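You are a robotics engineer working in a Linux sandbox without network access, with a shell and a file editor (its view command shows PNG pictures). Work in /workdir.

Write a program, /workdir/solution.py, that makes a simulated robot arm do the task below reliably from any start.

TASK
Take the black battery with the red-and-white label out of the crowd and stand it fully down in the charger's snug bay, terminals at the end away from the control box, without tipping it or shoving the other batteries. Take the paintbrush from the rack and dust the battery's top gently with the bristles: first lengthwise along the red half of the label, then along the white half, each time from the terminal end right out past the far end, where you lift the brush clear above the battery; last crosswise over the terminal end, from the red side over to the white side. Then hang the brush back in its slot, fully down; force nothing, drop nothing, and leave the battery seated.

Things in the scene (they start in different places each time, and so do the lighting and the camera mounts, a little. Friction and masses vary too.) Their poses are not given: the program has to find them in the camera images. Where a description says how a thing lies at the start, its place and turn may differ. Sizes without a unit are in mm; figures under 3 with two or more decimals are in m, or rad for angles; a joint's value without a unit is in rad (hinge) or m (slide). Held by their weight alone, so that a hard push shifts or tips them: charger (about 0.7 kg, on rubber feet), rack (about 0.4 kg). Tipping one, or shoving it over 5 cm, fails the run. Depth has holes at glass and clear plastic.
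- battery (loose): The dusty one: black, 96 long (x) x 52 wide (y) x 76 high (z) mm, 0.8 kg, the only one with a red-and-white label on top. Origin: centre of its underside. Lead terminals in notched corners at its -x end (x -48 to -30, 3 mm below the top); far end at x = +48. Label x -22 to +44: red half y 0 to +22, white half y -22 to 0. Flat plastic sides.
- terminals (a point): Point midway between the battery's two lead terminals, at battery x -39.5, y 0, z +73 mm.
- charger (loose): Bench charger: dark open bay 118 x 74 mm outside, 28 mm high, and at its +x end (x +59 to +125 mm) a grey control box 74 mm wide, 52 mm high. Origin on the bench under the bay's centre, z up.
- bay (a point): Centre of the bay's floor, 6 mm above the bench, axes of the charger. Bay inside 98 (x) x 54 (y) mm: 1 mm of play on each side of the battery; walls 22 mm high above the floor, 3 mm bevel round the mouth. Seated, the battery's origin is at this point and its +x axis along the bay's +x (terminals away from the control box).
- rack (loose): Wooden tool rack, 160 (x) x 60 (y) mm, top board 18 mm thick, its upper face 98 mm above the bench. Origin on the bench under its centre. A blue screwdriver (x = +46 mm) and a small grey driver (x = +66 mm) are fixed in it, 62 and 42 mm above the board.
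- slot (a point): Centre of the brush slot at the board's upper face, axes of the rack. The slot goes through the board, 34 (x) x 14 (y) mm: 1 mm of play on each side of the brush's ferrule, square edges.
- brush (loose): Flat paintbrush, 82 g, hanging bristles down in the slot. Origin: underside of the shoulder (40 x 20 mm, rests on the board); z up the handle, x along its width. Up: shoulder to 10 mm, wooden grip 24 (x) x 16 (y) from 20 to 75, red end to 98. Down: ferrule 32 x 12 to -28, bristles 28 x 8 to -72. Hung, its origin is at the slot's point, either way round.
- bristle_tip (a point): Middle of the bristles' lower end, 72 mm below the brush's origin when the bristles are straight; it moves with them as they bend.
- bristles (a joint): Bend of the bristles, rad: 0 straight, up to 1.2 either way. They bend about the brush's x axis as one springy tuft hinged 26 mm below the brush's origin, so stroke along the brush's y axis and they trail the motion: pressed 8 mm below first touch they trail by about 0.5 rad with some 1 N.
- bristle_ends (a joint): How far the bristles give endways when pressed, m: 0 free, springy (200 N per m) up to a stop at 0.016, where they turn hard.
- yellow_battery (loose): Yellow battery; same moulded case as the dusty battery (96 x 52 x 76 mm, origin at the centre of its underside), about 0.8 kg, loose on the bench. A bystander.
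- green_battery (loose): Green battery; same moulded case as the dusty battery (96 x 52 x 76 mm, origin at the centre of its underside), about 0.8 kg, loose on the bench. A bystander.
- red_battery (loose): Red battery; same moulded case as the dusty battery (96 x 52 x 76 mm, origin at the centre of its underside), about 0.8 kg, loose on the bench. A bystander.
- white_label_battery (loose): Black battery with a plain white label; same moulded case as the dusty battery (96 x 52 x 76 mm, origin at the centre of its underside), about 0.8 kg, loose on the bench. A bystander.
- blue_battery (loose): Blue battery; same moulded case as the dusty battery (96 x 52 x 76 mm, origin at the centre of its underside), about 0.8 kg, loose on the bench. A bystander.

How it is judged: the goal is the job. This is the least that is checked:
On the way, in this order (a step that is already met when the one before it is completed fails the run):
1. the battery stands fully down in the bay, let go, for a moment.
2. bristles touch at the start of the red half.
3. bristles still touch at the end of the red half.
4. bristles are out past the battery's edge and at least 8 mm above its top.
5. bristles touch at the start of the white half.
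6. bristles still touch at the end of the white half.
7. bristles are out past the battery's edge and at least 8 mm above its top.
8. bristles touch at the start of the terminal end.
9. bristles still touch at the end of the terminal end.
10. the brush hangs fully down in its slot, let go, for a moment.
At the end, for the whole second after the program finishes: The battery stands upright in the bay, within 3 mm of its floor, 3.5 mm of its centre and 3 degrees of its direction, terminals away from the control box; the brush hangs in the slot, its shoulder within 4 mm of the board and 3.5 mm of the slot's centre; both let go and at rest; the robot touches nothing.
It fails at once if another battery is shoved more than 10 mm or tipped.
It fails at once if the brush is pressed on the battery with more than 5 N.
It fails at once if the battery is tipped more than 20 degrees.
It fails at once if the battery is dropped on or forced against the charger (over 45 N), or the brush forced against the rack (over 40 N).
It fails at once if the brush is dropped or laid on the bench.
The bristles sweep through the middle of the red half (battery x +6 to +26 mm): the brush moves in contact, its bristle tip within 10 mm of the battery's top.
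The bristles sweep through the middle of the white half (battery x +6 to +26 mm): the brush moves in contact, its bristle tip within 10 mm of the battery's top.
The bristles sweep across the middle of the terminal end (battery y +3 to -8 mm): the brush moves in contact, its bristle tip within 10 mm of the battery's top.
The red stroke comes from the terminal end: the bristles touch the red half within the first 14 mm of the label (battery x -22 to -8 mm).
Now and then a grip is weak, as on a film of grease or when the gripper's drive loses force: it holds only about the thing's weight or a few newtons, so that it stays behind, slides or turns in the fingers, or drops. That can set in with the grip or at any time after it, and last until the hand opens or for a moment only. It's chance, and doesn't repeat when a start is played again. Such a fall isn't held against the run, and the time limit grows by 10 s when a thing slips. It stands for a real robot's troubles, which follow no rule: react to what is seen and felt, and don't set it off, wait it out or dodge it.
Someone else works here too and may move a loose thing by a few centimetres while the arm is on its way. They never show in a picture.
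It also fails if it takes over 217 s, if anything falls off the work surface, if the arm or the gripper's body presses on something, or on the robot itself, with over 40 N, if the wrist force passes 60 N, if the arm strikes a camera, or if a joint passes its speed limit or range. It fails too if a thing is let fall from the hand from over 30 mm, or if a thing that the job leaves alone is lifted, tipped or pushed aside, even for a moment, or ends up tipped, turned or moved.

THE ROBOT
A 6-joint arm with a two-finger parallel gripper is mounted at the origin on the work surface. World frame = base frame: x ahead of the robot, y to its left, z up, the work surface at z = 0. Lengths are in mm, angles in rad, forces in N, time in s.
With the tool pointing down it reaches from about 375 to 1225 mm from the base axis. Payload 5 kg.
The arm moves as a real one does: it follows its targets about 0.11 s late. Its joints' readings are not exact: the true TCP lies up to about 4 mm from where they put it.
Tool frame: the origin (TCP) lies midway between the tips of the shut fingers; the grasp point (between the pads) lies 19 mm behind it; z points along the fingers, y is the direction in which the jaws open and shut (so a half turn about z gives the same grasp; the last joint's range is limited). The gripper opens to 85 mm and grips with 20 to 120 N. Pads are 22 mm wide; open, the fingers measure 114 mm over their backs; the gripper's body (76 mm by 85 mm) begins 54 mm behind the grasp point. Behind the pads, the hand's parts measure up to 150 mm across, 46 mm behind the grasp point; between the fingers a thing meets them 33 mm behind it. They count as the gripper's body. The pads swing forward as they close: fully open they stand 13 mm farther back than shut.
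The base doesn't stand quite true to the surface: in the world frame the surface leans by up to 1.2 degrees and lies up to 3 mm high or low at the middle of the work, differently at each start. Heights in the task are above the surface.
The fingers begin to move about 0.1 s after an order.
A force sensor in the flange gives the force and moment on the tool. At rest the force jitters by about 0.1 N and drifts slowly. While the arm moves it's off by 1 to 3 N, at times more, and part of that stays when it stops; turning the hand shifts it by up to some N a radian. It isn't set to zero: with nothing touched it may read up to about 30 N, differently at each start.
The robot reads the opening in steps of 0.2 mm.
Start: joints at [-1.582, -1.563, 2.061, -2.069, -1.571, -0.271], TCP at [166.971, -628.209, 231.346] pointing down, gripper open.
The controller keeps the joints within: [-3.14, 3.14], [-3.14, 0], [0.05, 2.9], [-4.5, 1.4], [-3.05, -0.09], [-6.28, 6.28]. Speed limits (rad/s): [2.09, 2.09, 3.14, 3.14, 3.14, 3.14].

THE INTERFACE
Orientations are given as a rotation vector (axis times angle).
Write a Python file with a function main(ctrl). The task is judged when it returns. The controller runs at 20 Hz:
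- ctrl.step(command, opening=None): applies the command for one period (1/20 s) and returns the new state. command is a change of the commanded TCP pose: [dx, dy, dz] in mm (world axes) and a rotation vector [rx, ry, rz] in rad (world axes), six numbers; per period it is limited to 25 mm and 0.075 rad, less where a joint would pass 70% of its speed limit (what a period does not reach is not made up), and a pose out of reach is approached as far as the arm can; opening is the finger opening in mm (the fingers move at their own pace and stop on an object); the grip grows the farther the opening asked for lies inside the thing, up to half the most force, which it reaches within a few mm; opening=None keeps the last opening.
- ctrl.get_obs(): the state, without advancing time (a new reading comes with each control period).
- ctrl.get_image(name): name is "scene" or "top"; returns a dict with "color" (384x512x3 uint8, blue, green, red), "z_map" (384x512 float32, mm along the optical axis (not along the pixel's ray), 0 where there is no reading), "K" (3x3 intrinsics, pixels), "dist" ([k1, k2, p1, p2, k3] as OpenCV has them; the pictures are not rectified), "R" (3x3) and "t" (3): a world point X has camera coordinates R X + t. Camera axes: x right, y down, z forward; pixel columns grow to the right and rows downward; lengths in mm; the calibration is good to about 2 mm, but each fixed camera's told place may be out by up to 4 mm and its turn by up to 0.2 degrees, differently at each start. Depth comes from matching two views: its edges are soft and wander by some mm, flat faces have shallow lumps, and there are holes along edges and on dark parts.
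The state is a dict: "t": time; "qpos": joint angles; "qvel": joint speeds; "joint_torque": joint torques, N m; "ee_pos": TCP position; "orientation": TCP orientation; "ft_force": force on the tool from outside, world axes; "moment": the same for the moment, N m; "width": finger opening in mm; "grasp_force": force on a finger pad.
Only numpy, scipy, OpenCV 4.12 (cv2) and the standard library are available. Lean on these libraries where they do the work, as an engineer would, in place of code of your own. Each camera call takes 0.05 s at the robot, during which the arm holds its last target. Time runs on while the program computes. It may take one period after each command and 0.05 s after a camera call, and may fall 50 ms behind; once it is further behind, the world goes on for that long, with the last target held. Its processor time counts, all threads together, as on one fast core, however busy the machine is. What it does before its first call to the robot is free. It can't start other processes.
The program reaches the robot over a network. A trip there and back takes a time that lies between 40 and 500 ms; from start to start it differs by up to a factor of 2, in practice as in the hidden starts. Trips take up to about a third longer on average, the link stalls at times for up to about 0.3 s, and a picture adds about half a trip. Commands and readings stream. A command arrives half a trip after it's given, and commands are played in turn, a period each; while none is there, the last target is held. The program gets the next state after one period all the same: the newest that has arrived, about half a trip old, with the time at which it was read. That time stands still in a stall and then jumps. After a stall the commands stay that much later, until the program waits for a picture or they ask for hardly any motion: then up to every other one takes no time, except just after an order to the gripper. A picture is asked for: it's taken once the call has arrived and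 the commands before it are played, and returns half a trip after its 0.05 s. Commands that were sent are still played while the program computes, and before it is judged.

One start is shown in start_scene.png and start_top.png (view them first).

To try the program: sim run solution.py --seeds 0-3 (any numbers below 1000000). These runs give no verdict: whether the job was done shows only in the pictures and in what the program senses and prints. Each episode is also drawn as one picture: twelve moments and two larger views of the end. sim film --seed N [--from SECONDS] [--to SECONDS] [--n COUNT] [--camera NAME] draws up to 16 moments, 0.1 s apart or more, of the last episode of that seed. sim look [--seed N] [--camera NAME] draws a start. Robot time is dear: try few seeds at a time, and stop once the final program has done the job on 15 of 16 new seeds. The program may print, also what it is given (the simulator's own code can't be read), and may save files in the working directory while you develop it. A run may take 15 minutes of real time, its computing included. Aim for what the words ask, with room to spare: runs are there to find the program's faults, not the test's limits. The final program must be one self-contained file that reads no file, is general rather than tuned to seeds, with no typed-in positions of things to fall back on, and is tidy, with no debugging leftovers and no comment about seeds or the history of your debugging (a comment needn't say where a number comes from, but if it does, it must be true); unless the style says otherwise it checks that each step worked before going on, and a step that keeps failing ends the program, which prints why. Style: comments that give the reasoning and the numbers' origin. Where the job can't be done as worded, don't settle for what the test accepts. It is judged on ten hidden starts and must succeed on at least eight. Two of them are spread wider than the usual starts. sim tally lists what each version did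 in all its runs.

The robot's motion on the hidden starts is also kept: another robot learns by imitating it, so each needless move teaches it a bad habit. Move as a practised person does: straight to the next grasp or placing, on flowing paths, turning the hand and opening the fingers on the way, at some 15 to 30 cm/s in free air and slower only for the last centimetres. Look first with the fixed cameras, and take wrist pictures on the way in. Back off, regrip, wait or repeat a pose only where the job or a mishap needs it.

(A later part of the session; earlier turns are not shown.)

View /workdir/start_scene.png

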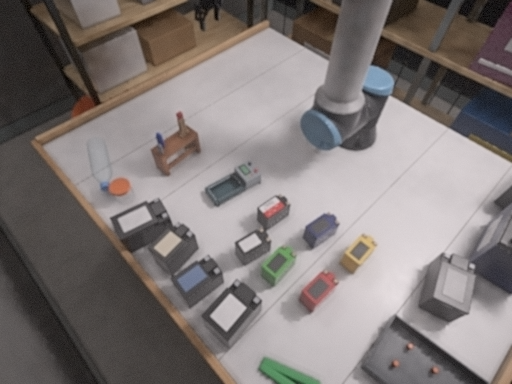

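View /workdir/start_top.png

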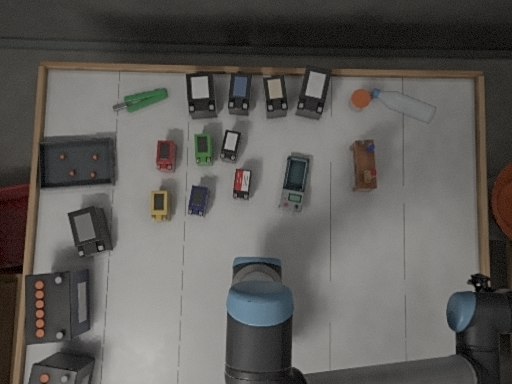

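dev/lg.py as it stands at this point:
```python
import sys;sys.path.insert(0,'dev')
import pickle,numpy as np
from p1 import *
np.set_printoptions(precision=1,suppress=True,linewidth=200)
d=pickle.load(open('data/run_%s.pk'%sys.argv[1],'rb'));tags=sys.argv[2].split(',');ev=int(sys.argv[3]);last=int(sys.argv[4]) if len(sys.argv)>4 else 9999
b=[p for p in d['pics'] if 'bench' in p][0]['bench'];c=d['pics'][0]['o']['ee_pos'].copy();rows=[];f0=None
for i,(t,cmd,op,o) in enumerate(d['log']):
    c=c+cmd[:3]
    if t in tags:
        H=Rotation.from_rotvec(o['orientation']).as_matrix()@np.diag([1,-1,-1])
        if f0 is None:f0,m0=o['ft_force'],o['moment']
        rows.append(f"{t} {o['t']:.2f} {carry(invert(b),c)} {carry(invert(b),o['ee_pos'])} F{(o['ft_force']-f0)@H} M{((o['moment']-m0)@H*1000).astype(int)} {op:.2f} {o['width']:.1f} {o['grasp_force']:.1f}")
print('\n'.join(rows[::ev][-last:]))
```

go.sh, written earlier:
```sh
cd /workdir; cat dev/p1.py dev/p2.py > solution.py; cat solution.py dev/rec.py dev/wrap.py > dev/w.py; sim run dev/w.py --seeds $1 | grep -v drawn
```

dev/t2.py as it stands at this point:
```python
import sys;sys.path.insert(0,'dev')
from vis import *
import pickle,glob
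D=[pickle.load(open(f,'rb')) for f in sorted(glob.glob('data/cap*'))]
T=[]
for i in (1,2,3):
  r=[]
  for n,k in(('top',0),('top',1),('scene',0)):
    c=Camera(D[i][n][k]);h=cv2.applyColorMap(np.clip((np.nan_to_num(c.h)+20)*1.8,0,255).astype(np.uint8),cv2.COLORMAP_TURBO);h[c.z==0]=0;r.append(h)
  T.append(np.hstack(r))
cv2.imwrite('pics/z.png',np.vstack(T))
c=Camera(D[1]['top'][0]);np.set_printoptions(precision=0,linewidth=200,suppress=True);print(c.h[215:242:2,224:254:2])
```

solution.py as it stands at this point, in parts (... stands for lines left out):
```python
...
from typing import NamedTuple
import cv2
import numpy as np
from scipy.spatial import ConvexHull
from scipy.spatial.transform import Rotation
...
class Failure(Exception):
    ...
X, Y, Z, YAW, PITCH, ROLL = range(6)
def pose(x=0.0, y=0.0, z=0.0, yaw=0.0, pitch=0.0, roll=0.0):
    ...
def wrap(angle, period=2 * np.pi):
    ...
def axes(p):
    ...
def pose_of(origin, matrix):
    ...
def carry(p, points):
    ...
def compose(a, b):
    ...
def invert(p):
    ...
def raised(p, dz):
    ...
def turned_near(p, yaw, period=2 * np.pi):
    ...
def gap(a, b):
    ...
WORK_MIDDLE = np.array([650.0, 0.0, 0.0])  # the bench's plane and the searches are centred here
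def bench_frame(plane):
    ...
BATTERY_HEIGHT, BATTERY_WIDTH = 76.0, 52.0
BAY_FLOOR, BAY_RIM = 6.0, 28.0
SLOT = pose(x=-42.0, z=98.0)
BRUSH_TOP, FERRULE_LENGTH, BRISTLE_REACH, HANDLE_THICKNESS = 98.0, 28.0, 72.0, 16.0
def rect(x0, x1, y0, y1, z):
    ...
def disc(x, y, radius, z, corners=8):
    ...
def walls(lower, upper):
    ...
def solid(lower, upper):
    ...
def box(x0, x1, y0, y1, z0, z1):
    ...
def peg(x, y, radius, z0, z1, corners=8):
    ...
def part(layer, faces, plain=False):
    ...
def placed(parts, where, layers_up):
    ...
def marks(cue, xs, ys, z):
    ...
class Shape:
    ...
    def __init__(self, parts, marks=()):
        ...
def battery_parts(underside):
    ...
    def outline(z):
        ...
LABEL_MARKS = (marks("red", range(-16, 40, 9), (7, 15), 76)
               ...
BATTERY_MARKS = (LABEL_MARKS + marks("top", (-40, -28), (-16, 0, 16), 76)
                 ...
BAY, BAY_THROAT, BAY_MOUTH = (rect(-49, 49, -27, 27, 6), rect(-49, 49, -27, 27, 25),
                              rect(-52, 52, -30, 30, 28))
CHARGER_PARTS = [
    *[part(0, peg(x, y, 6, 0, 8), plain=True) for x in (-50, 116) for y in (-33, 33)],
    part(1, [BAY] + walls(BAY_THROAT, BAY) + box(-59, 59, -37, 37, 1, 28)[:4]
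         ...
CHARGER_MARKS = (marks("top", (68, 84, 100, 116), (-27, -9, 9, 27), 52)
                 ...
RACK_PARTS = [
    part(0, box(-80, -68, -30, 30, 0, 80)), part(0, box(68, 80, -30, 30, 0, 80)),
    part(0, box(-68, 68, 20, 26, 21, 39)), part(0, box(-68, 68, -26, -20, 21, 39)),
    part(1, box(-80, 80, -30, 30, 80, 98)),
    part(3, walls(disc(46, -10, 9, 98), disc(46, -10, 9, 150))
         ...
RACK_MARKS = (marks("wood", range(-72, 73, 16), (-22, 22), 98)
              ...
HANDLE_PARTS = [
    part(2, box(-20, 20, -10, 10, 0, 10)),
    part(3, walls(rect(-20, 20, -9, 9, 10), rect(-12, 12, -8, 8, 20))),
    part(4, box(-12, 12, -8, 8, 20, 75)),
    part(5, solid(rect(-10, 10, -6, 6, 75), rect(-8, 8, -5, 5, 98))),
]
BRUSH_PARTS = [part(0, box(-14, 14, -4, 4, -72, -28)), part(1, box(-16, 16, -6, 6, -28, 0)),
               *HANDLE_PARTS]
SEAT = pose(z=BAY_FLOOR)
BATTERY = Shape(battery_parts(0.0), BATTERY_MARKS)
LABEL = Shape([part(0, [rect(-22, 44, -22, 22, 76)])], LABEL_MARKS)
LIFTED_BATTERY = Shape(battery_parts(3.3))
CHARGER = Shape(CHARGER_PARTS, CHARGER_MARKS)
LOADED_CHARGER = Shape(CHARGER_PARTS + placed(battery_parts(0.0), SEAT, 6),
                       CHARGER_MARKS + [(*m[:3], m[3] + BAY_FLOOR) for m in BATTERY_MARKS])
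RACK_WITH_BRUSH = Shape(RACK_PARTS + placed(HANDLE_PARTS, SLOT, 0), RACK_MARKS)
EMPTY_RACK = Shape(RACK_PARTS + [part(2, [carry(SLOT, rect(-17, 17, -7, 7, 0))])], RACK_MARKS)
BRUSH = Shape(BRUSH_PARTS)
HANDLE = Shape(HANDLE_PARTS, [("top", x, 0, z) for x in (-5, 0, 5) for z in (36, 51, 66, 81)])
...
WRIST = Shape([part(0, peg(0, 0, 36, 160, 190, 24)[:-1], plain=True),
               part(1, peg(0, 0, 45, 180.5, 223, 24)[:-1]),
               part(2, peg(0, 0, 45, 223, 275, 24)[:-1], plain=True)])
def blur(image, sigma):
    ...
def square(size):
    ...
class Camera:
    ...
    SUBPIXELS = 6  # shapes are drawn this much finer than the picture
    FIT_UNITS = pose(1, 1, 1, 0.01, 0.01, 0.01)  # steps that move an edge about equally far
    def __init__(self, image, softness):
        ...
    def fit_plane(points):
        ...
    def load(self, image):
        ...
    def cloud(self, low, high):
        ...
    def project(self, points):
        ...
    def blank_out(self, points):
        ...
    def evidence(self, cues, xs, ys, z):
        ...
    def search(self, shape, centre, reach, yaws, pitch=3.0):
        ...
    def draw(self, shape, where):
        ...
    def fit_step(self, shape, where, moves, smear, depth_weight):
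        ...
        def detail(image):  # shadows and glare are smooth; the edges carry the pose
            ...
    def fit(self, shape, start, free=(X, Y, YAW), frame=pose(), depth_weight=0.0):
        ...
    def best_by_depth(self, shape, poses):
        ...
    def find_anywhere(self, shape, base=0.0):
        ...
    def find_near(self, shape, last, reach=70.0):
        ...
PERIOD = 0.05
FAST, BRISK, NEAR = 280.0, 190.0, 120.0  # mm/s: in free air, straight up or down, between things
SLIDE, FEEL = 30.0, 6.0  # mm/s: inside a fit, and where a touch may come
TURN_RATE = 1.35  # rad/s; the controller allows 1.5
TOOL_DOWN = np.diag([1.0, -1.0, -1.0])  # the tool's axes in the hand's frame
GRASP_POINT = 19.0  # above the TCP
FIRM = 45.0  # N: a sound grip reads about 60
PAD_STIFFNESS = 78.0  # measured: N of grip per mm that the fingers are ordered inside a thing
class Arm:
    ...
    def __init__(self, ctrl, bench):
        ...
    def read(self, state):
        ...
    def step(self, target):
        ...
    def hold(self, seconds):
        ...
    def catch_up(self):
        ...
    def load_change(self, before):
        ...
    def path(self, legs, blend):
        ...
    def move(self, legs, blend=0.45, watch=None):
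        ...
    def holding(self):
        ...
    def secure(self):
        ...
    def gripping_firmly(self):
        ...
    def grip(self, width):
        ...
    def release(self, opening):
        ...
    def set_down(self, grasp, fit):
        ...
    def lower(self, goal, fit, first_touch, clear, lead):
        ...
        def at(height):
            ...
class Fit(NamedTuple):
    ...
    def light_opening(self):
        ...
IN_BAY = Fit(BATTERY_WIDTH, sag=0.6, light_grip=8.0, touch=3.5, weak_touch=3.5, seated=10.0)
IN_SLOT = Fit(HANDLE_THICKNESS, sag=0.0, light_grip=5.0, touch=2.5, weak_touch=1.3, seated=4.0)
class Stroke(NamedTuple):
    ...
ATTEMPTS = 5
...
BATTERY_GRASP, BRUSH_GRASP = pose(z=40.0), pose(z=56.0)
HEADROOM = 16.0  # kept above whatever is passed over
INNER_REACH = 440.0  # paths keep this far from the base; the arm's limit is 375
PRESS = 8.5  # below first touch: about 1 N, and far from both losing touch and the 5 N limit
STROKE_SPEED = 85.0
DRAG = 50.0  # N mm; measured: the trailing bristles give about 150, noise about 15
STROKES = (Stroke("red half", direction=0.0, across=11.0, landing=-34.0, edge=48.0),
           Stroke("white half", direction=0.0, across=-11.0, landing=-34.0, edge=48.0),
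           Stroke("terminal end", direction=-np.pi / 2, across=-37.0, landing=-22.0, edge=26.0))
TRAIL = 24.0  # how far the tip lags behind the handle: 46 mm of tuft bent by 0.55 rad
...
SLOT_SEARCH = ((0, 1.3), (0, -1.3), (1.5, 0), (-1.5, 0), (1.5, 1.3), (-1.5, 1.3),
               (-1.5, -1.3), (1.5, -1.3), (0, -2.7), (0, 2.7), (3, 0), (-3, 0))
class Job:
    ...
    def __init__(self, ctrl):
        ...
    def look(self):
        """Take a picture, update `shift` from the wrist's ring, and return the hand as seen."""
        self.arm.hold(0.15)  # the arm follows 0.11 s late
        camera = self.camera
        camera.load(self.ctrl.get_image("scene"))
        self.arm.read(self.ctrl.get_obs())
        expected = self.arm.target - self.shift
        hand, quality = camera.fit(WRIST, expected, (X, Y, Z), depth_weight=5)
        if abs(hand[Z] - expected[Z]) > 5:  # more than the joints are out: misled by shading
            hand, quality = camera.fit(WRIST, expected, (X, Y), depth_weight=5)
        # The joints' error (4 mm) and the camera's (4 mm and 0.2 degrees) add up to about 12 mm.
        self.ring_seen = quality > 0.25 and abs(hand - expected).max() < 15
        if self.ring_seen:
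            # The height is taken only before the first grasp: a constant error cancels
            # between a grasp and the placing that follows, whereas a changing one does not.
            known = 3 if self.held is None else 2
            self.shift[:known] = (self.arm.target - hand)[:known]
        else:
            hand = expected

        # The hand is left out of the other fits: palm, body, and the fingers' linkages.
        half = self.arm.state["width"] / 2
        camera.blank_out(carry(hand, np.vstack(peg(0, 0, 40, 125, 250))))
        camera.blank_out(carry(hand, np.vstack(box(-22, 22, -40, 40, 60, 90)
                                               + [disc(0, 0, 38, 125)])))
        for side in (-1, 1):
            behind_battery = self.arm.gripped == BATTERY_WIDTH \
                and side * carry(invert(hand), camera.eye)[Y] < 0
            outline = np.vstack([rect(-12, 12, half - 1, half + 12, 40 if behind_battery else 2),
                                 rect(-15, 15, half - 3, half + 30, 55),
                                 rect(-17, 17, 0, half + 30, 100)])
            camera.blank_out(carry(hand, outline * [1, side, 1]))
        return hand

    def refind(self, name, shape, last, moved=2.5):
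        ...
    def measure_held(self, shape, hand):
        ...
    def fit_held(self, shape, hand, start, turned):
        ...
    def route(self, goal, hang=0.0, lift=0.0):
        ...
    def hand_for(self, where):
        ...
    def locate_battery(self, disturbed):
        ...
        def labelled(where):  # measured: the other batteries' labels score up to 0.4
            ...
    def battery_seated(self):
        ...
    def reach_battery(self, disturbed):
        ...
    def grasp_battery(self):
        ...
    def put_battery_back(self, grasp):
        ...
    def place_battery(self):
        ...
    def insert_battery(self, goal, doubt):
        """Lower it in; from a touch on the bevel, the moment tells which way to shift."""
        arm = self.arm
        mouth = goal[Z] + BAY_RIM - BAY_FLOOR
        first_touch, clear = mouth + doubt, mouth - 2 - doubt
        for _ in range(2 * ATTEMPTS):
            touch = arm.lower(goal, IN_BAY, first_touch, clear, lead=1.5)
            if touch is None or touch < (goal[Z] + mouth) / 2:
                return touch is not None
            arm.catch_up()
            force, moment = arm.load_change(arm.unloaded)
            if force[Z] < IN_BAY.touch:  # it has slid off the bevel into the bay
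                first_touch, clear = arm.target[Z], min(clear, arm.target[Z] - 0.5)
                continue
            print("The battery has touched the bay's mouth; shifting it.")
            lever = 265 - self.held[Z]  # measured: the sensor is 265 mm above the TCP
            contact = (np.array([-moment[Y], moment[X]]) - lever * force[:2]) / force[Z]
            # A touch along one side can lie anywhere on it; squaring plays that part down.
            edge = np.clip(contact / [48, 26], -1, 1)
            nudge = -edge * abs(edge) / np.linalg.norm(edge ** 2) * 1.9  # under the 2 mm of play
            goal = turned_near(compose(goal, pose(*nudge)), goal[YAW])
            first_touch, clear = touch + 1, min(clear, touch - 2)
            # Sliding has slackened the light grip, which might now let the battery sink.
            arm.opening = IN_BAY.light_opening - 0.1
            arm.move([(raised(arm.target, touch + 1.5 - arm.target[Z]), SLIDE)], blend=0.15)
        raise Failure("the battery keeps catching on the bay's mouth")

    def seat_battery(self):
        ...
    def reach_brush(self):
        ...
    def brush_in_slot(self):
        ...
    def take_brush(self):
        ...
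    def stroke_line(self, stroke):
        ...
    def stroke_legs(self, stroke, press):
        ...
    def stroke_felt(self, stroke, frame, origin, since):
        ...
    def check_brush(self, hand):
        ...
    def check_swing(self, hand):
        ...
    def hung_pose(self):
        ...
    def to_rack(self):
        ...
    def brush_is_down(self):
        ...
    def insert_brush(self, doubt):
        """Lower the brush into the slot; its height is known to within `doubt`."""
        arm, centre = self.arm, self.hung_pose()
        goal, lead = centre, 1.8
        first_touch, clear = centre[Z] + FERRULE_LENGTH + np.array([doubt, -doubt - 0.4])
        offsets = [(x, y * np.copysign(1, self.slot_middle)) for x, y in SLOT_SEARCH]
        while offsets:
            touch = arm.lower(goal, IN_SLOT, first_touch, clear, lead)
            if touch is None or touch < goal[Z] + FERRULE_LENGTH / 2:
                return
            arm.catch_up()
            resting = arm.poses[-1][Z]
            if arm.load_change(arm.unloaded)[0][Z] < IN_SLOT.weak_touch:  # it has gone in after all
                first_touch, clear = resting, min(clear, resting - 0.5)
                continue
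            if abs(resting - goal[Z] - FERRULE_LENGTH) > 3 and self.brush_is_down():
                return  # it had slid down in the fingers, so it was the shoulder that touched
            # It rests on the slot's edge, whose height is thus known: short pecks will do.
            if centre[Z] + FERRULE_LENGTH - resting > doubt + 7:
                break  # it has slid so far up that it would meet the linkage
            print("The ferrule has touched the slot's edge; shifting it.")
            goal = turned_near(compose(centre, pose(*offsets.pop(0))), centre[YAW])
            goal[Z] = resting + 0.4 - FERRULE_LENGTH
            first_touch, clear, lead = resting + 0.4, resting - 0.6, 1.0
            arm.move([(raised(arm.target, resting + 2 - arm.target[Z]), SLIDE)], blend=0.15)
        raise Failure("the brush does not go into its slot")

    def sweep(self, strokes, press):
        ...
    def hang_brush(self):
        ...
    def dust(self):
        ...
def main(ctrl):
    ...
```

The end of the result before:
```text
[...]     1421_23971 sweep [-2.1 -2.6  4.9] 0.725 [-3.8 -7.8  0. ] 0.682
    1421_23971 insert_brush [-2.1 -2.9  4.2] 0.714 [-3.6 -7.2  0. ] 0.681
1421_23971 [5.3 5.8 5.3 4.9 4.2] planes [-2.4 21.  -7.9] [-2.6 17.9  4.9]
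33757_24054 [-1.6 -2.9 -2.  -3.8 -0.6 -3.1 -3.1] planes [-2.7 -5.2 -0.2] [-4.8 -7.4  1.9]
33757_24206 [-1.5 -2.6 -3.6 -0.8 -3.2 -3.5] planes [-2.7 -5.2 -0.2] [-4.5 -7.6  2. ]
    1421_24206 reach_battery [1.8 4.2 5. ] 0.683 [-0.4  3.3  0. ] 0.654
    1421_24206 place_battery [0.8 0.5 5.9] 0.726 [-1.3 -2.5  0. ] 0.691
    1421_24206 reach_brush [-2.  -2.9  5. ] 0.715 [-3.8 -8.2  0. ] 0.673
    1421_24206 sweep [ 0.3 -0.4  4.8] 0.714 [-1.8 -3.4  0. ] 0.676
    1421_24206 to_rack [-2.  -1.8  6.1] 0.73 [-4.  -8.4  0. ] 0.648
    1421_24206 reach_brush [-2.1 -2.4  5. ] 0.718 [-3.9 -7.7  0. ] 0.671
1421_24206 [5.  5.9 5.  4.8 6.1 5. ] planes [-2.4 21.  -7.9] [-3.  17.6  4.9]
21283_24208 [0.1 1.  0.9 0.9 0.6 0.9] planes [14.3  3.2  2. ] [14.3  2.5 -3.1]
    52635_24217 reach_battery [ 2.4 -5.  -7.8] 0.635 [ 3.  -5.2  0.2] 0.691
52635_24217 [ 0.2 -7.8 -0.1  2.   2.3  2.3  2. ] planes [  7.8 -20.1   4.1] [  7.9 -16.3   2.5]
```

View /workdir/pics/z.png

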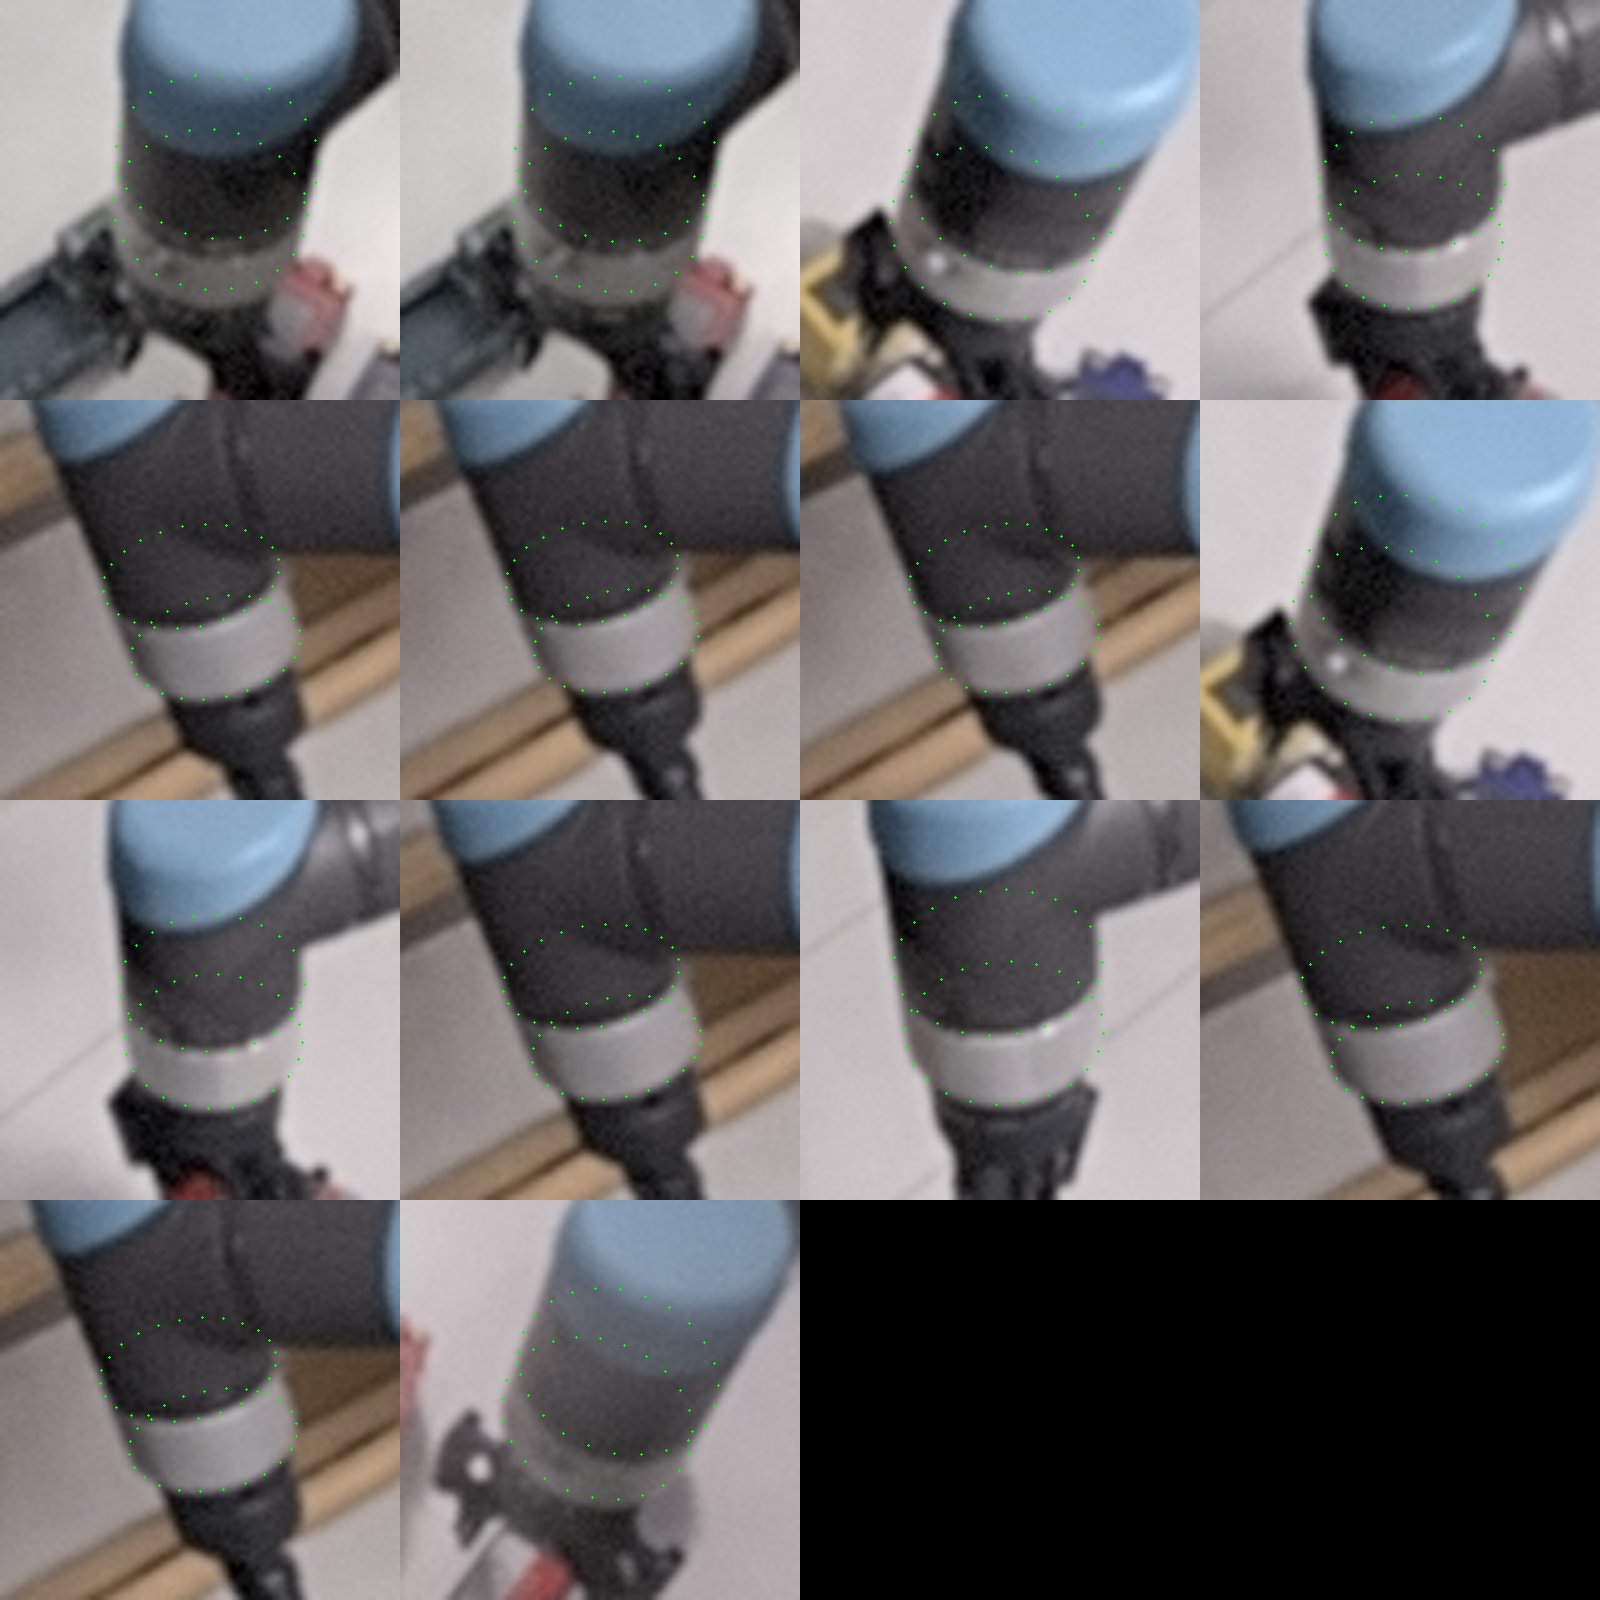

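```bash
cd /workdir; python3 - <<'E'
F='dev/p2.py';s=open(F).read()
def rep(a,b,n=1):
    global s
    assert s.count(a)==n,(a,s.count(a))
    s=s.replace(a,b);open(F,'w').write(s)
rep('''        if abs(hand[Z] - expected[Z]) > 5:  # more than the joints are out: misled by shading
            hand, quality = camera.fit(WRIST, expected, (X, Y), depth_weight=5)
''','''        # In shadow the ring is faint, and the fit may creep up the wrist.  So a large change
        # of height has to explain the picture better than none, and be within reason.
        if abs(hand[Z] - expected[Z]) > 3.5:
            level, level_quality = camera.fit(WRIST, expected, (X, Y), depth_weight=5)
            if level_quality > quality or abs(hand[Z] - expected[Z]) > 9:
                hand, quality = level, level_quality
''')
rep('''        offsets = [(x, y * np.copysign(1, self.slot_middle)) for x, y in SLOT_SEARCH]
''','''        # A miss means that the side felt at the grip was wrong, so the other is tried first.
        offsets = [(x, -y * np.copysign(1, self.slot_middle)) for x, y in SLOT_SEARCH]
''')
E
cat dev/p1.py dev/p2.py > solution.py;awk 'length>100{print NR": "$0}' solution.py;  sh dev/go.sh 306,400-404 | grep -v "measure_held\|locate_b\|refind battery\|__init"
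```

```text
seed 306: ran (38.86 s, 1.85 s of it while the program computed)
  peaks (forces smoothed over 0.04 s; joint_speed as a share of its limit): {'wrist_N': 15.3, 'joint_speed': 0.45}; upsets: ['battery was moved 31 mm at 4.4 s']
  printed:
    5.1-5.7 look [1.8 4.2 5.1] 
    10.3-10.8 look [ 0.1 -0.1  5. ] 
    11.0-13.3 lower touch 19.8 grip 7.9
    13.8-15.5 lower touch 0.7 grip 8.0
    17.7-18.3 look [-1.8 -3.   5. ] 
    22.5-23.0 look [ 0.2 -0.5  4.7] 
    32.2-32.7 look [-2.2 -1.7  5.9] 
    32.9-32.9 check_swing [  0.   0. -56.   0.   0.   0.] middle -0.8
    32.9-36.0 lower touch -0.3 grip 3.1
    36.9-37.3 look [-2.  -1.7  5.5] 
    [131. 127.]
    [138. 126.]
    [212. 197.]
    Done: the battery is seated and dusted, and the brush is back in its slot.
    saved 1421_24346
seed 400: ran (35.93 s, 1.52 s of it while the program computed)
  peaks (forces smoothed over 0.04 s; joint_speed as a share of its limit): {'wrist_N': 20.95, 'joint_speed': 0.55}
  printed:
    4.5-4.9 look [ 4.3 -2.2  0.9] 
    9.4-9.9 look [ 3.3 -4.7  0.2] 
    10.1-13.4 lower touch 1.1 grip 9.3
    15.4-15.9 look [ 2.5 -1.4  1.8] 
    19.7-20.2 look [ 2.8 -1.9  0.6] 
    29.1-29.6 look [ 2.4 -1.   1.6] 
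    29.7-29.7 check_swing [  0.   0. -56.   0.   0.   0.] middle 0.4
    29.7-33.0 lower touch -0.1 grip 3.4
    34.0-34.4 look [ 3.  -0.5  2. ] 
    [115. 112.]
    [117. 110.]
    [181. 153.]
    Done: the battery is seated and dusted, and the brush is back in its slot.
    saved 17837_24339
seed 401: ran (37.53 s, 1.38 s of it while the program computed)
  peaks (forces smoothed over 0.04 s; joint_speed as a share of its limit): {'wrist_N': 21.98, 'joint_speed': 0.44}; upsets: ['battery was moved 19 mm at 4.7 s']
  printed:
    5.2-5.7 look [3.  1.5 0.5] 
    10.6-11.0 look [ 1.2 -2.   0.7] 
    11.2-14.5 lower touch 0.6 grip 7.8
    16.7-17.2 look [-0.6 -1.8  0.5] 
    21.3-21.8 look [ 1.9 -2.2  0.3] 
    31.0-31.5 look [-0.3 -2.   1.1] 
    31.7-31.7 check_swing [  0.   0. -56.   0.   0.   0.] middle -0.8
    31.7-34.7 lower touch -0.1 grip 5.9
    35.6-36.1 look [-0.7 -1.8  0.5] 
    [170. 167.]
    [173. 165.]
    [201. 180.]
    Done: the battery is seated and dusted, and the brush is back in its slot.
    saved 8730_24344
seed 402: ran (39.45 s, 1.46 s of it while the program computed)
  peaks (forces smoothed over 0.04 s; joint_speed as a share of its limit): {'wrist_N': 21.8, 'joint_speed': 0.56}; upsets: ['battery was moved 20 mm at 4.7 s']
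  printed:
    5.5-6.2 look [4.  3.2 3.8] 
    10.9-11.4 look [2.4 1.3 2.1] 
    11.6-15.5 lower touch 0.5 grip 7.4
    17.9-18.4 look [ 0.7 -0.8  2. ] 
    22.6-23.1 look [2.4 1.4 2.2] 
    32.5-33.1 look [ 1.  -0.2  2.6] 
    33.2-33.2 check_swing [  0.   0. -56.   0.   0.   0.] middle -0.8
    33.2-36.5 lower touch -0.1 grip 7.7
    37.4-38.0 look [ 1.  -1.3  1.8] 
    [119. 113.]
    [118. 115.]
    [206. 176.]
    Done: the battery is seated and dusted, and the brush is back in its slot.
    saved 16896_24343
seed 403: ran (38.03 s, 1.29 s of it while the program computed)
  peaks (forces smoothed over 0.04 s; joint_speed as a share of its limit): {'wrist_N': 20.74, 'joint_speed': 0.45}; upsets: ['battery was moved 28 mm at 4.6 s']
  printed:
    5.1-5.6 look [ 2.6  2.7 -2.9] 
    10.3-10.7 look [-0.6 -0.  -3.7] 
    11.0-14.5 lower touch 0.3 grip 8.1
    16.7-17.1 look [-2.5 -0.4 -3.9] 
    21.2-21.6 look [ 0.1 -0.  -3.6] 
    30.8-31.2 look [-2.1 -0.8 -3.3] 
    31.4-31.4 check_swing [  0.   0. -56.   0.   0.   0.] middle -0.8
    31.4-35.1 lower touch -0.2 grip 2.0
    36.0-36.6 look [-2.5 -0.1 -3.6] 
    [181. 185.]
    [192. 181.]
    [224. 199.]
    Done: the battery is seated and dusted, and the brush is back in its slot.
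    saved 14743_24395
seed 404: ran (37.99 s, 1.34 s of it while the program computed)
  peaks (forces smoothed over 0.04 s; joint_speed as a share of its limit): {'wrist_N': 18.9, 'joint_speed': 0.45}; upsets: ['battery was moved 27 mm at 4.4 s']
  printed:
    4.8-5.5 look [-0.6 -3.1  2.2] 
    10.2-10.7 look [-0.4 -5.5  4. ] 
    10.9-15.5 lower touch 1.1 grip 8.9
    17.2-17.8 look [-2.7 -5.3  4.4] 
    21.7-22.3 look [-1.5 -5.   4.2] 
    30.9-31.4 look [-3.1 -6.1  4. ] 
    31.6-31.6 check_swing [  0.   0. -56.   0.   0.   0.] middle 0.3
    31.6-35.0 lower touch -0.1 grip 3.2
    35.9-36.5 look [-3.4 -6.5  3.5] 
    [124. 124.]
    [125. 119.]
    [177. 172.]
    Done: the battery is seated and dusted, and the brush is back in its slot.
    saved 5224_24396
6 run
```

```bash
cd /workdir; python3 - <<'E'
F='dev/p2.py';s=open(F).read()
a='''        raise Failure("the battery keeps catching on the bay's mouth")
'''
assert a in s
s=s.replace(a,'''        return False  # it may have slid in the fingers and be down already; a picture will tell
''');open(F,'w').write(s)
E
cat dev/p1.py dev/p2.py > solution.py; md5sum solution.py; awk 'length>100{print NR": "$0}' solution.py; sim run solution.py --seeds 500-503 | grep -v drawn; sim run solution.py --seeds 504-507 | grep -v drawn
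```

```text
44108862cbd2d2c3de36363b1303c8fa  solution.py
seed 500: ran (38.59 s, 1.26 s of it while the program computed)
  peaks (forces smoothed over 0.04 s; joint_speed as a share of its limit): {'wrist_N': 17.46, 'joint_speed': 0.6}; upsets: ['battery was moved 22 mm at 5.1 s']
  printed:
    Done: the battery is seated and dusted, and the brush is back in its slot.
seed 501: ran (42.38 s, 1.43 s of it while the program computed)
  peaks (forces smoothed over 0.04 s; joint_speed as a share of its limit): {'wrist_N': 23.37, 'joint_speed': 0.44}
  printed:
    The battery has touched the bay's mouth; shifting it.
    The brush has slipped; taking it anew.
    Done: the battery is seated and dusted, and the brush is back in its slot.
seed 502: ran (39.69 s, 1.33 s of it while the program computed)
  peaks (forces smoothed over 0.04 s; joint_speed as a share of its limit): {'wrist_N': 19.61, 'joint_speed': 0.56}; upsets: ['battery was moved 20 mm at 4.6 s']
  printed:
    Done: the battery is seated and dusted, and the brush is back in its slot.
seed 503: ran (49.92 s, 1.9 s of it while the program computed)
  peaks (forces smoothed over 0.04 s; joint_speed as a share of its limit): {'wrist_N': 18.34, 'joint_speed': 0.59}
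  printed:
    The brush has slipped; taking it anew.
    Done: the battery is seated and dusted, and the brush is back in its slot.
4 run
seed 504: ran (37.88 s, 1.29 s of it while the program computed)
  peaks (forces smoothed over 0.04 s; joint_speed as a share of its limit): {'wrist_N': 23.45, 'joint_speed': 0.45}
  printed:
    Done: the battery is seated and dusted, and the brush is back in its slot.
seed 505: ran (38.28 s, 1.31 s of it while the program computed)
  peaks (forces smoothed over 0.04 s; joint_speed as a share of its limit): {'wrist_N': 17.27, 'joint_speed': 0.46}
  printed:
    The battery has touched the bay's mouth; shifting it.
    Done: the battery is seated and dusted, and the brush is back in its slot.
seed 506: ran (36.48 s, 1.49 s of it while the program computed)
  peaks (forces smoothed over 0.04 s; joint_speed as a share of its limit): {'wrist_N': 14.11, 'joint_speed': 0.5}; upsets: ['battery was moved 34 mm at 3.9 s']
  printed:
    Done: the battery is seated and dusted, and the brush is back in its slot.
seed 507: ran (36.94 s, 1.29 s of it while the program computed)
  peaks (forces smoothed over 0.04 s; joint_speed as a share of its limit): {'wrist_N': 20.88, 'joint_speed': 0.46}
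  printed:
    Done: the battery is seated and dusted, and the brush is back in its slot.
4 run
```

```bash
cd /workdir; sim run solution.py --seeds 508-511 | grep -v drawn; sim run solution.py --seeds 512-515 | grep -v drawn
```

```text
seed 508: stopped at 6.70 s: the force at the wrist passed 60 N (6.7 s, 0.42 s of it while the program computed)
  peaks (forces smoothed over 0.04 s; joint_speed as a share of its limit): {'wrist_N': 61.69, 'joint_speed': 0.31}; upsets: ['battery was moved 34 mm at 4.6 s']
seed 509: ran (37.11 s, 1.33 s of it while the program computed)
  peaks (forces smoothed over 0.04 s; joint_speed as a share of its limit): {'wrist_N': 22.32, 'joint_speed': 0.45}
  printed:
    Done: the battery is seated and dusted, and the brush is back in its slot.
seed 510: ran (40.44 s, 1.31 s of it while the program computed)
  peaks (forces smoothed over 0.04 s; joint_speed as a share of its limit): {'wrist_N': 15.82, 'joint_speed': 0.42}
  printed:
    Done: the battery is seated and dusted, and the brush is back in its slot.
seed 511: ran (39.73 s, 1.32 s of it while the program computed)
  peaks (forces smoothed over 0.04 s; joint_speed as a share of its limit): {'wrist_N': 22.48, 'joint_speed': 0.45}
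  printed:
    Done: the battery is seated and dusted, and the brush is back in its slot.
4 run
seed 512: ran (37.57 s, 1.38 s of it while the program computed)
  peaks (forces smoothed over 0.04 s; joint_speed as a share of its limit): {'wrist_N': 18.96, 'joint_speed': 0.54}
  printed:
    The brush has slipped; taking it anew.
    Done: the battery is seated and dusted, and the brush is back in its slot.
seed 513: ran (37.07 s, 1.54 s of it while the program computed)
  peaks (forces smoothed over 0.04 s; joint_speed as a share of its limit): {'wrist_N': 19.04, 'joint_speed': 0.45}; upsets: ['battery was moved 31 mm at 4.7 s']
  printed:
    Done: the battery is seated and dusted, and the brush is back in its slot.
seed 514: ran (37.13 s, 1.98 s of it while the program computed)
  peaks (forces smoothed over 0.04 s; joint_speed as a share of its limit): {'wrist_N': 20.97, 'joint_speed': 0.6}
  printed:
    Done: the battery is seated and dusted, and the brush is back in its slot.
seed 515: ran (38.87 s, 1.92 s of it while the program computed)
  peaks (forces smoothed over 0.04 s; joint_speed as a share of its limit): {'wrist_N': 22.76, 'joint_speed': 0.45}
  printed:
    Done: the battery is seated and dusted, and the brush is back in its slot.
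4 run
```

```bash
cd /workdir; cp solution.py dev/solution_15of16.py; sh dev/go.sh 508; k=$(ls -t data/run_*.pk | head -1 | sed 's/.*run_//;s/.pk//'); echo $k; python3 dev/lg.py $k grasp_battery 1 8; python3 - <<E
import sys,pickle;sys.path.insert(0,'.')
from solution import *
d=pickle.load(open('data/run_$k.pk','rb'));p=d['pics'][2];c=Camera(d['pics'][1]['im'],.9);c.load(p['im']);b=c.find_near(BATTERY,p['battery'])[0];T=[]
u,v=c.project(carry(b,[0,0,76])).astype(int)
for q in d['pics'][1:3]:
    x=cv2.resize(q['im']['color'][v-50:v+50,u-50:u+50],None,fx=6,fy=6,interpolation=cv2.INTER_CUBIC)
    for k in c.project(carry(b,np.vstack([rect(-48,48,-26,26,76),rect(-11,11,-48,48,76)]))):cv2.circle(x,tuple(((k-[u-50,v-50]+.5)*6).astype(int).tolist()),2,(0,255,0),-1)
    T.append(x)
t=Camera(d['pics'][0]['im'],.5);u,v=t.project(carry(b,[0,0,76])).astype(int)
x=cv2.resize(t.colour[v-50:v+50,u-50:u+50],None,fx=6,fy=6,interpolation=cv2.INTER_CUBIC)
for k in t.project(carry(b,np.vstack([rect(-48,48,-26,26,76),rect(-11,11,-48,48,76)]))):cv2.circle(x,tuple(((k-[u-50,v-50]+.5)*6).astype(int).tolist()),2,(0,255,0),-1)
cv2.imwrite('pics/z.png',np.hstack(T+[x]));print(p['battery'],b)
P=carry(invert(b),t.cloud(50,130));P=P[(abs(P[:,0])<20)&(abs(P[:,1])<70)];print(np.histogram(P[:,1],np.arange(-70,71,4))[0])
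E
```

View /workdir/pics/z.png

```text
seed 508: ran (38.71 s, 1.38 s of it while the program computed)
  peaks (forces smoothed over 0.04 s; joint_speed as a share of its limit): {'wrist_N': 21.67, 'joint_speed': 0.57}; upsets: ['battery was moved 34 mm at 4.6 s']
  printed:
    0.0-0.8 __init__ [390.6 320.7   7.1] [520.9 -65.6 170. ] [ 569.5 -383.7   -2.1]
    5.0-5.6 look [ 5.4 -2.3 -0.8] 
    5.6-5.6 locate_battery True [ 229.  -361.5    0.  -163.3    0.     0. ]
    10.1-10.6 look [ 4.4 -4.6  0.2] 
    10.6-10.7 measure_held [ 1.5 -1.1 -0.9] faltered False
    10.8-12.6 lower touch 21.2 grip 6.8
    The battery has touched the bay's mouth; shifting it.
    13.3-15.9 lower touch 2.5 grip 7.7
    18.0-18.5 look [ 2.8 -4.4  0.4] 
    18.6-18.7 locate_battery True [-0.3 -0.   6.  -0.3  0.   0. ]
    22.5-22.9 look [ 4.1 -3.6  0.1] 
    22.9-23.1 refind battery [-0.9 -0.2 -0.9]
    23.1-23.1 measure_held [0.  4.6 0. ] faltered False
    32.0-32.5 look [ 3.  -4.3  0.6] 
    32.5-32.6 measure_held [ 0.  -1.6  0. ] faltered False
    32.6-32.6 check_swing [  0.   0. -56.   0.   0.   0.] middle -0.8
    32.6-35.8 lower touch -0.2 grip 3.5
    36.7-37.2 look [ 3.3 -3.4  1.1] 
    [126. 115.]
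    [124. 115.]
    [168. 150.]
    Done: the battery is seated and dusted, and the brush is back in its slot.
    saved 9027_24756
1 run
9027_24756
grasp_battery 6.67 [363.5 327.9  39.2] [363.6 327.9  51.6] F[ 0.2  0.8 -0.8] M[-7 -5  0] 58.00 57.9 0.0
grasp_battery 6.72 [363.5 327.9  39.2] [363.5 327.9  47.9] F[-0.2  0.4  0. ] M[-14 -16  -2] 46.00 57.9 0.0
grasp_battery 6.77 [363.5 327.9  39.2] [363.4 327.8  44.4] F[ 0.1  1.  -0.6] M[-17 -16   1] 46.00 57.9 0.0
grasp_battery 6.79 [363.5 327.9  39.2] [363.4 327.8  43. ] F[ 0.   0.7 -0.2] M[-24 -15   2] 46.00 57.9 0.0
grasp_battery 6.88 [363.5 327.9  39.2] [363.4 327.8  40.3] F[0.1 0.3 0. ] M[-9  1  4] 46.00 57.9 0.0
grasp_battery 6.92 [363.5 327.9  39.2] [363.4 327.8  39.6] F[0.4 0.3 0.3] M[-6 -6 10] 46.00 57.9 0.0
grasp_battery 6.97 [363.5 327.9  39.2] [363.4 327.8  39.3] F[0.3 0.2 0. ] M[-4 -3 12] 46.00 57.5 0.0
grasp_battery 7.03 [363.5 327.9  39.2] [363.5 327.8  39.3] F[-15.8   2.1  52.6] M[-197 4229  -49] 46.00 51.5 53.2
[3.90649422e+02 3.20684466e+02 0.00000000e+00 1.24238570e-01
 0.00000000e+00 0.00000000e+00] [3.58144593e+02 3.30174316e+02 0.00000000e+00 1.18199559e-01
 0.00000000e+00 0.00000000e+00]
[ 0  0  0  0  0  0  0  6 21 16 14 16 16 15 13 13 14 15 12 15  6  7  0  0
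  0  0  0  9 23 14 16 13 18 16 15]
```

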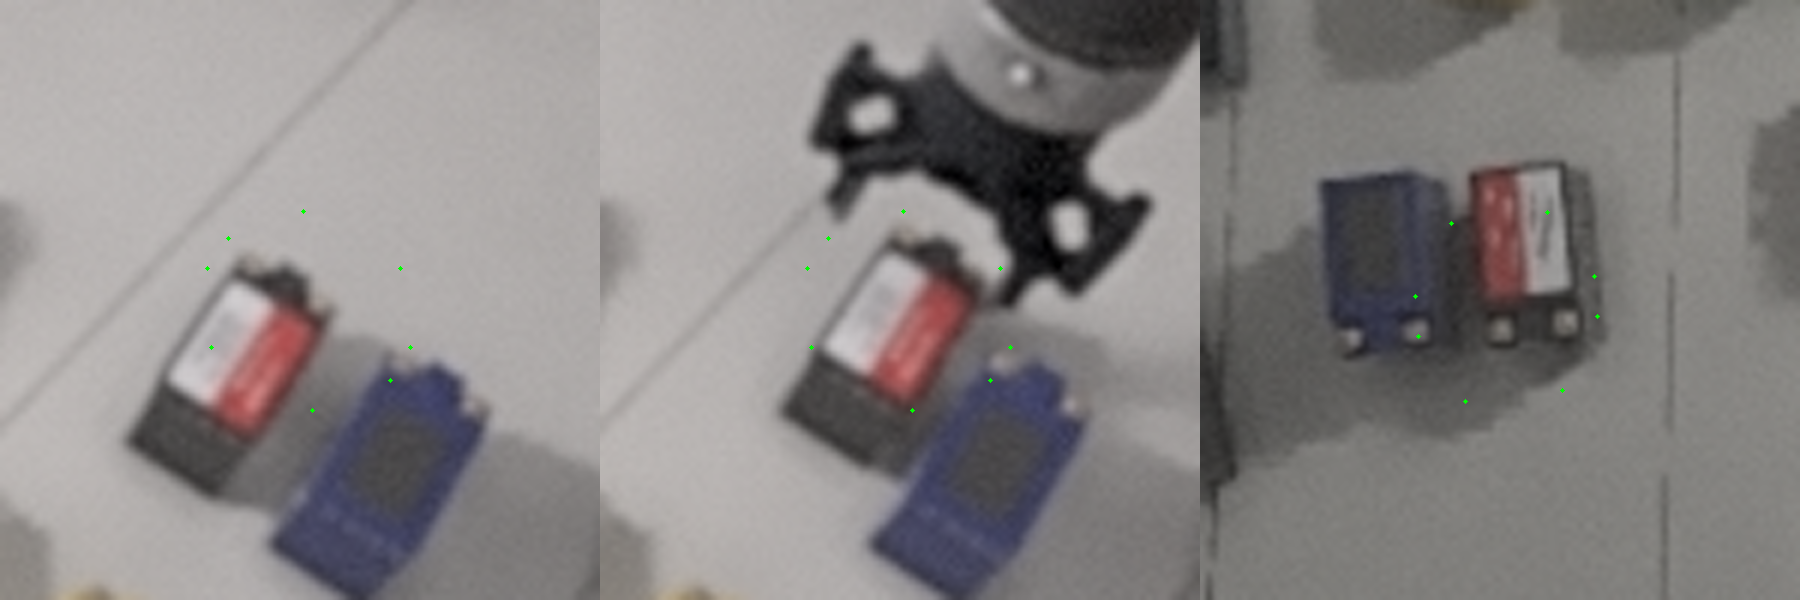

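```bash
cd /workdir; md5sum solution.py; sim tally | tail -12; grep -n -i "seed\|open(\|pickle\|debug" solution.py; python3 - <<'E'
import cv2,glob,os,numpy as np
T=[]
for s in range(500,516):
    f=sorted(glob.glob(f'pics/film_*_{s}.png'),key=os.path.getmtime)[0];x=cv2.imread(f)[675:975,680:1080].copy();cv2.putText(x,str(s),(5,290),0,.8,(0,255,255),2);T.append(x)
cv2.imwrite('pics/z.png',np.vstack([np.hstack(T[i:i+4]) for i in range(0,16,4)]))
E
```

View /workdir/pics/z.png

```text
44108862cbd2d2c3de36363b1303c8fa  solution.py
version 17, dev/wi.py: 1 runs, on seeds 104; peak wrist force 20 N, highest fall 0 mm, largest shift of a thing to be left alone 0 mm
version 18, dev/w.py: 2 runs, on seeds 109,200; peak wrist force 23 N, highest fall 0 mm, largest shift of a thing to be left alone 0 mm
version 19, dev/wi.py: 1 runs, on seeds 104; peak wrist force 21 N, highest fall 2 mm, largest shift of a thing to be left alone 0 mm
version 20, solution.py: 8 runs, on seeds 200-207; peak wrist force 22 N, highest fall 0 mm, largest shift of a thing to be left alone 0 mm
version 21, dev/w.py: 7 runs, on seeds 200,202,205,300,302-304; peak wrist force 22 N, highest fall 0 mm, largest shift of a thing to be left alone 0 mm
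version 22, solution.py: 8 runs, on seeds 300-307; peak wrist force 30 N, highest fall 7 mm, largest shift of a thing to be left alone 0 mm
version 23, dev/w.py: 2 runs, on seeds 302,306; peak wrist force 31 N, highest fall 0 mm, largest shift of a thing to be left alone 0 mm
version 24, dev/wi.py: 1 runs, on seeds 303; peak wrist force 21 N, highest fall 1 mm, largest shift of a thing to be left alone 0 mm
version 25, dev/w.py: 4 runs, on seeds 109,302-303,306; peak wrist force 30 N, highest fall 0 mm, largest shift of a thing to be left alone 0 mm
version 26, dev/w.py: 6 runs, on seeds 306,400-404; peak wrist force 22 N, highest fall 0 mm, largest shift of a thing to be left alone 0 mm
version 27, solution.py as it stands: 16 runs, on seeds 500-515; peak wrist force 62 N, highest fall 0 mm, largest shift of a thing to be left alone 3 mm
version 28, dev/w.py: 1 runs, on seeds 508; peak wrist force 22 N, highest fall 0 mm, largest shift of a thing to be left alone 3 mm
```

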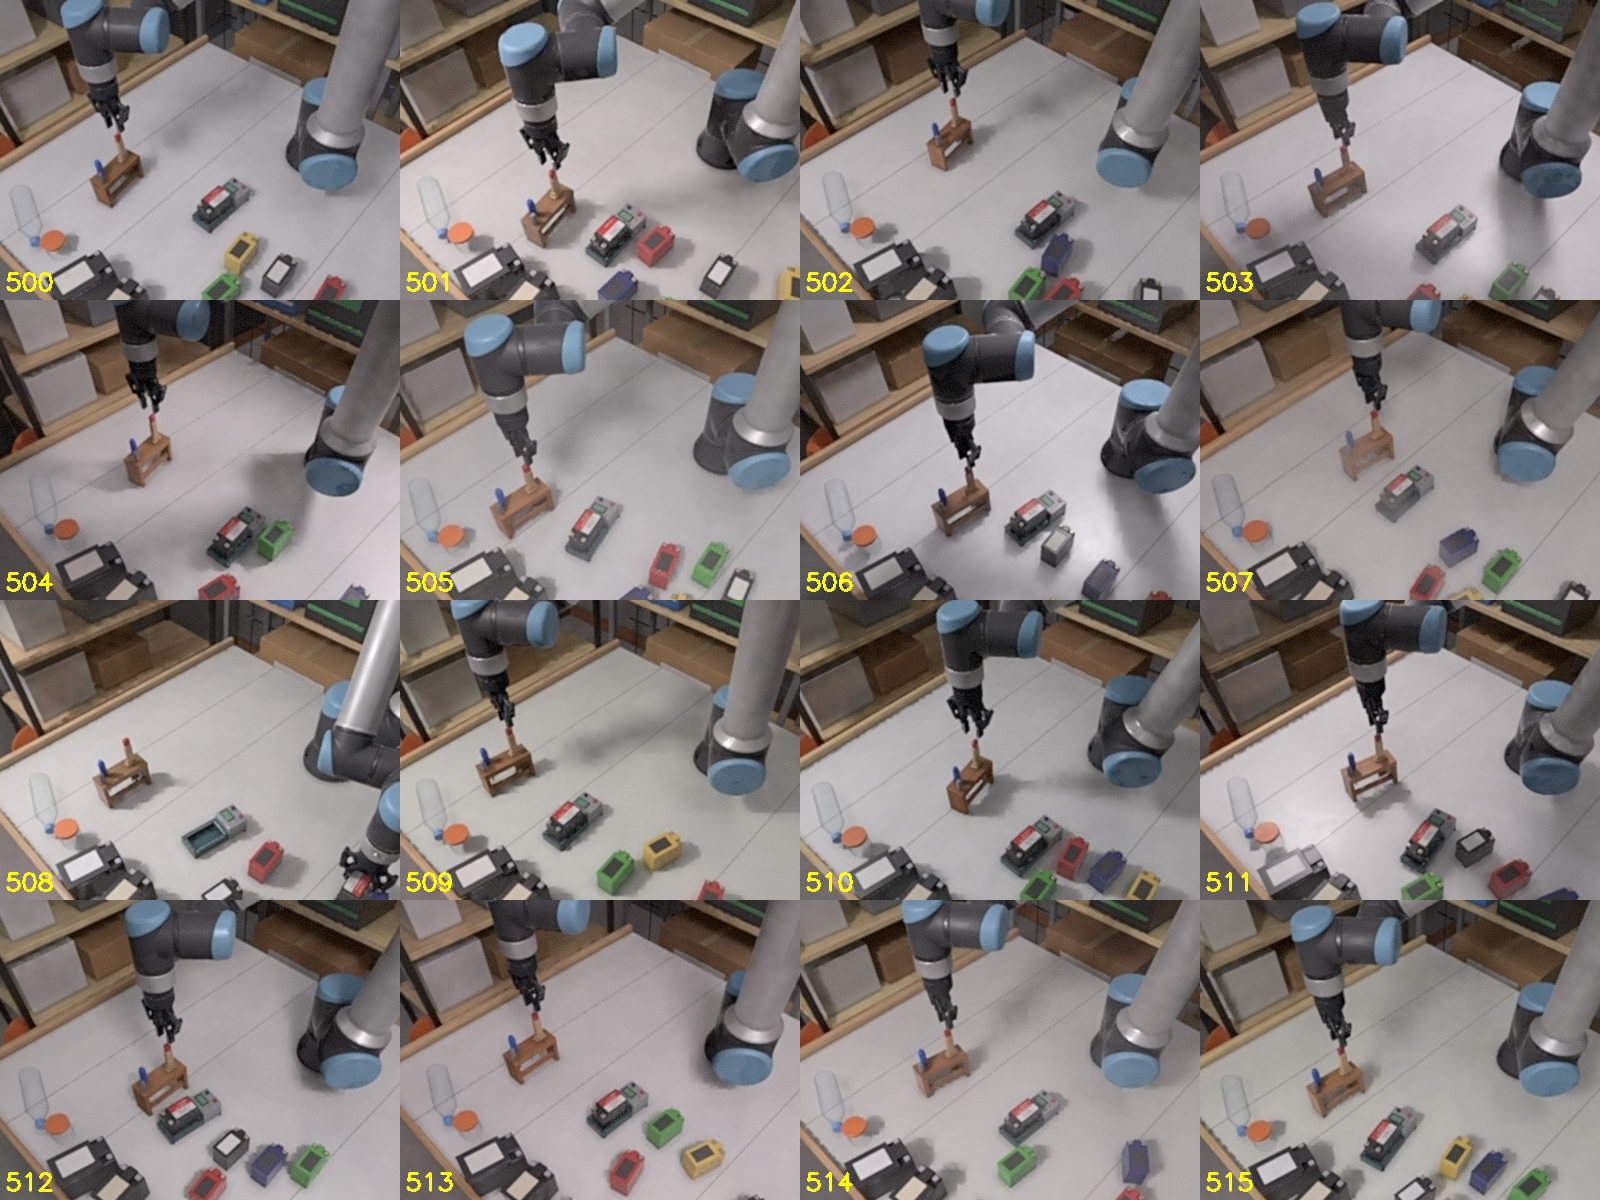

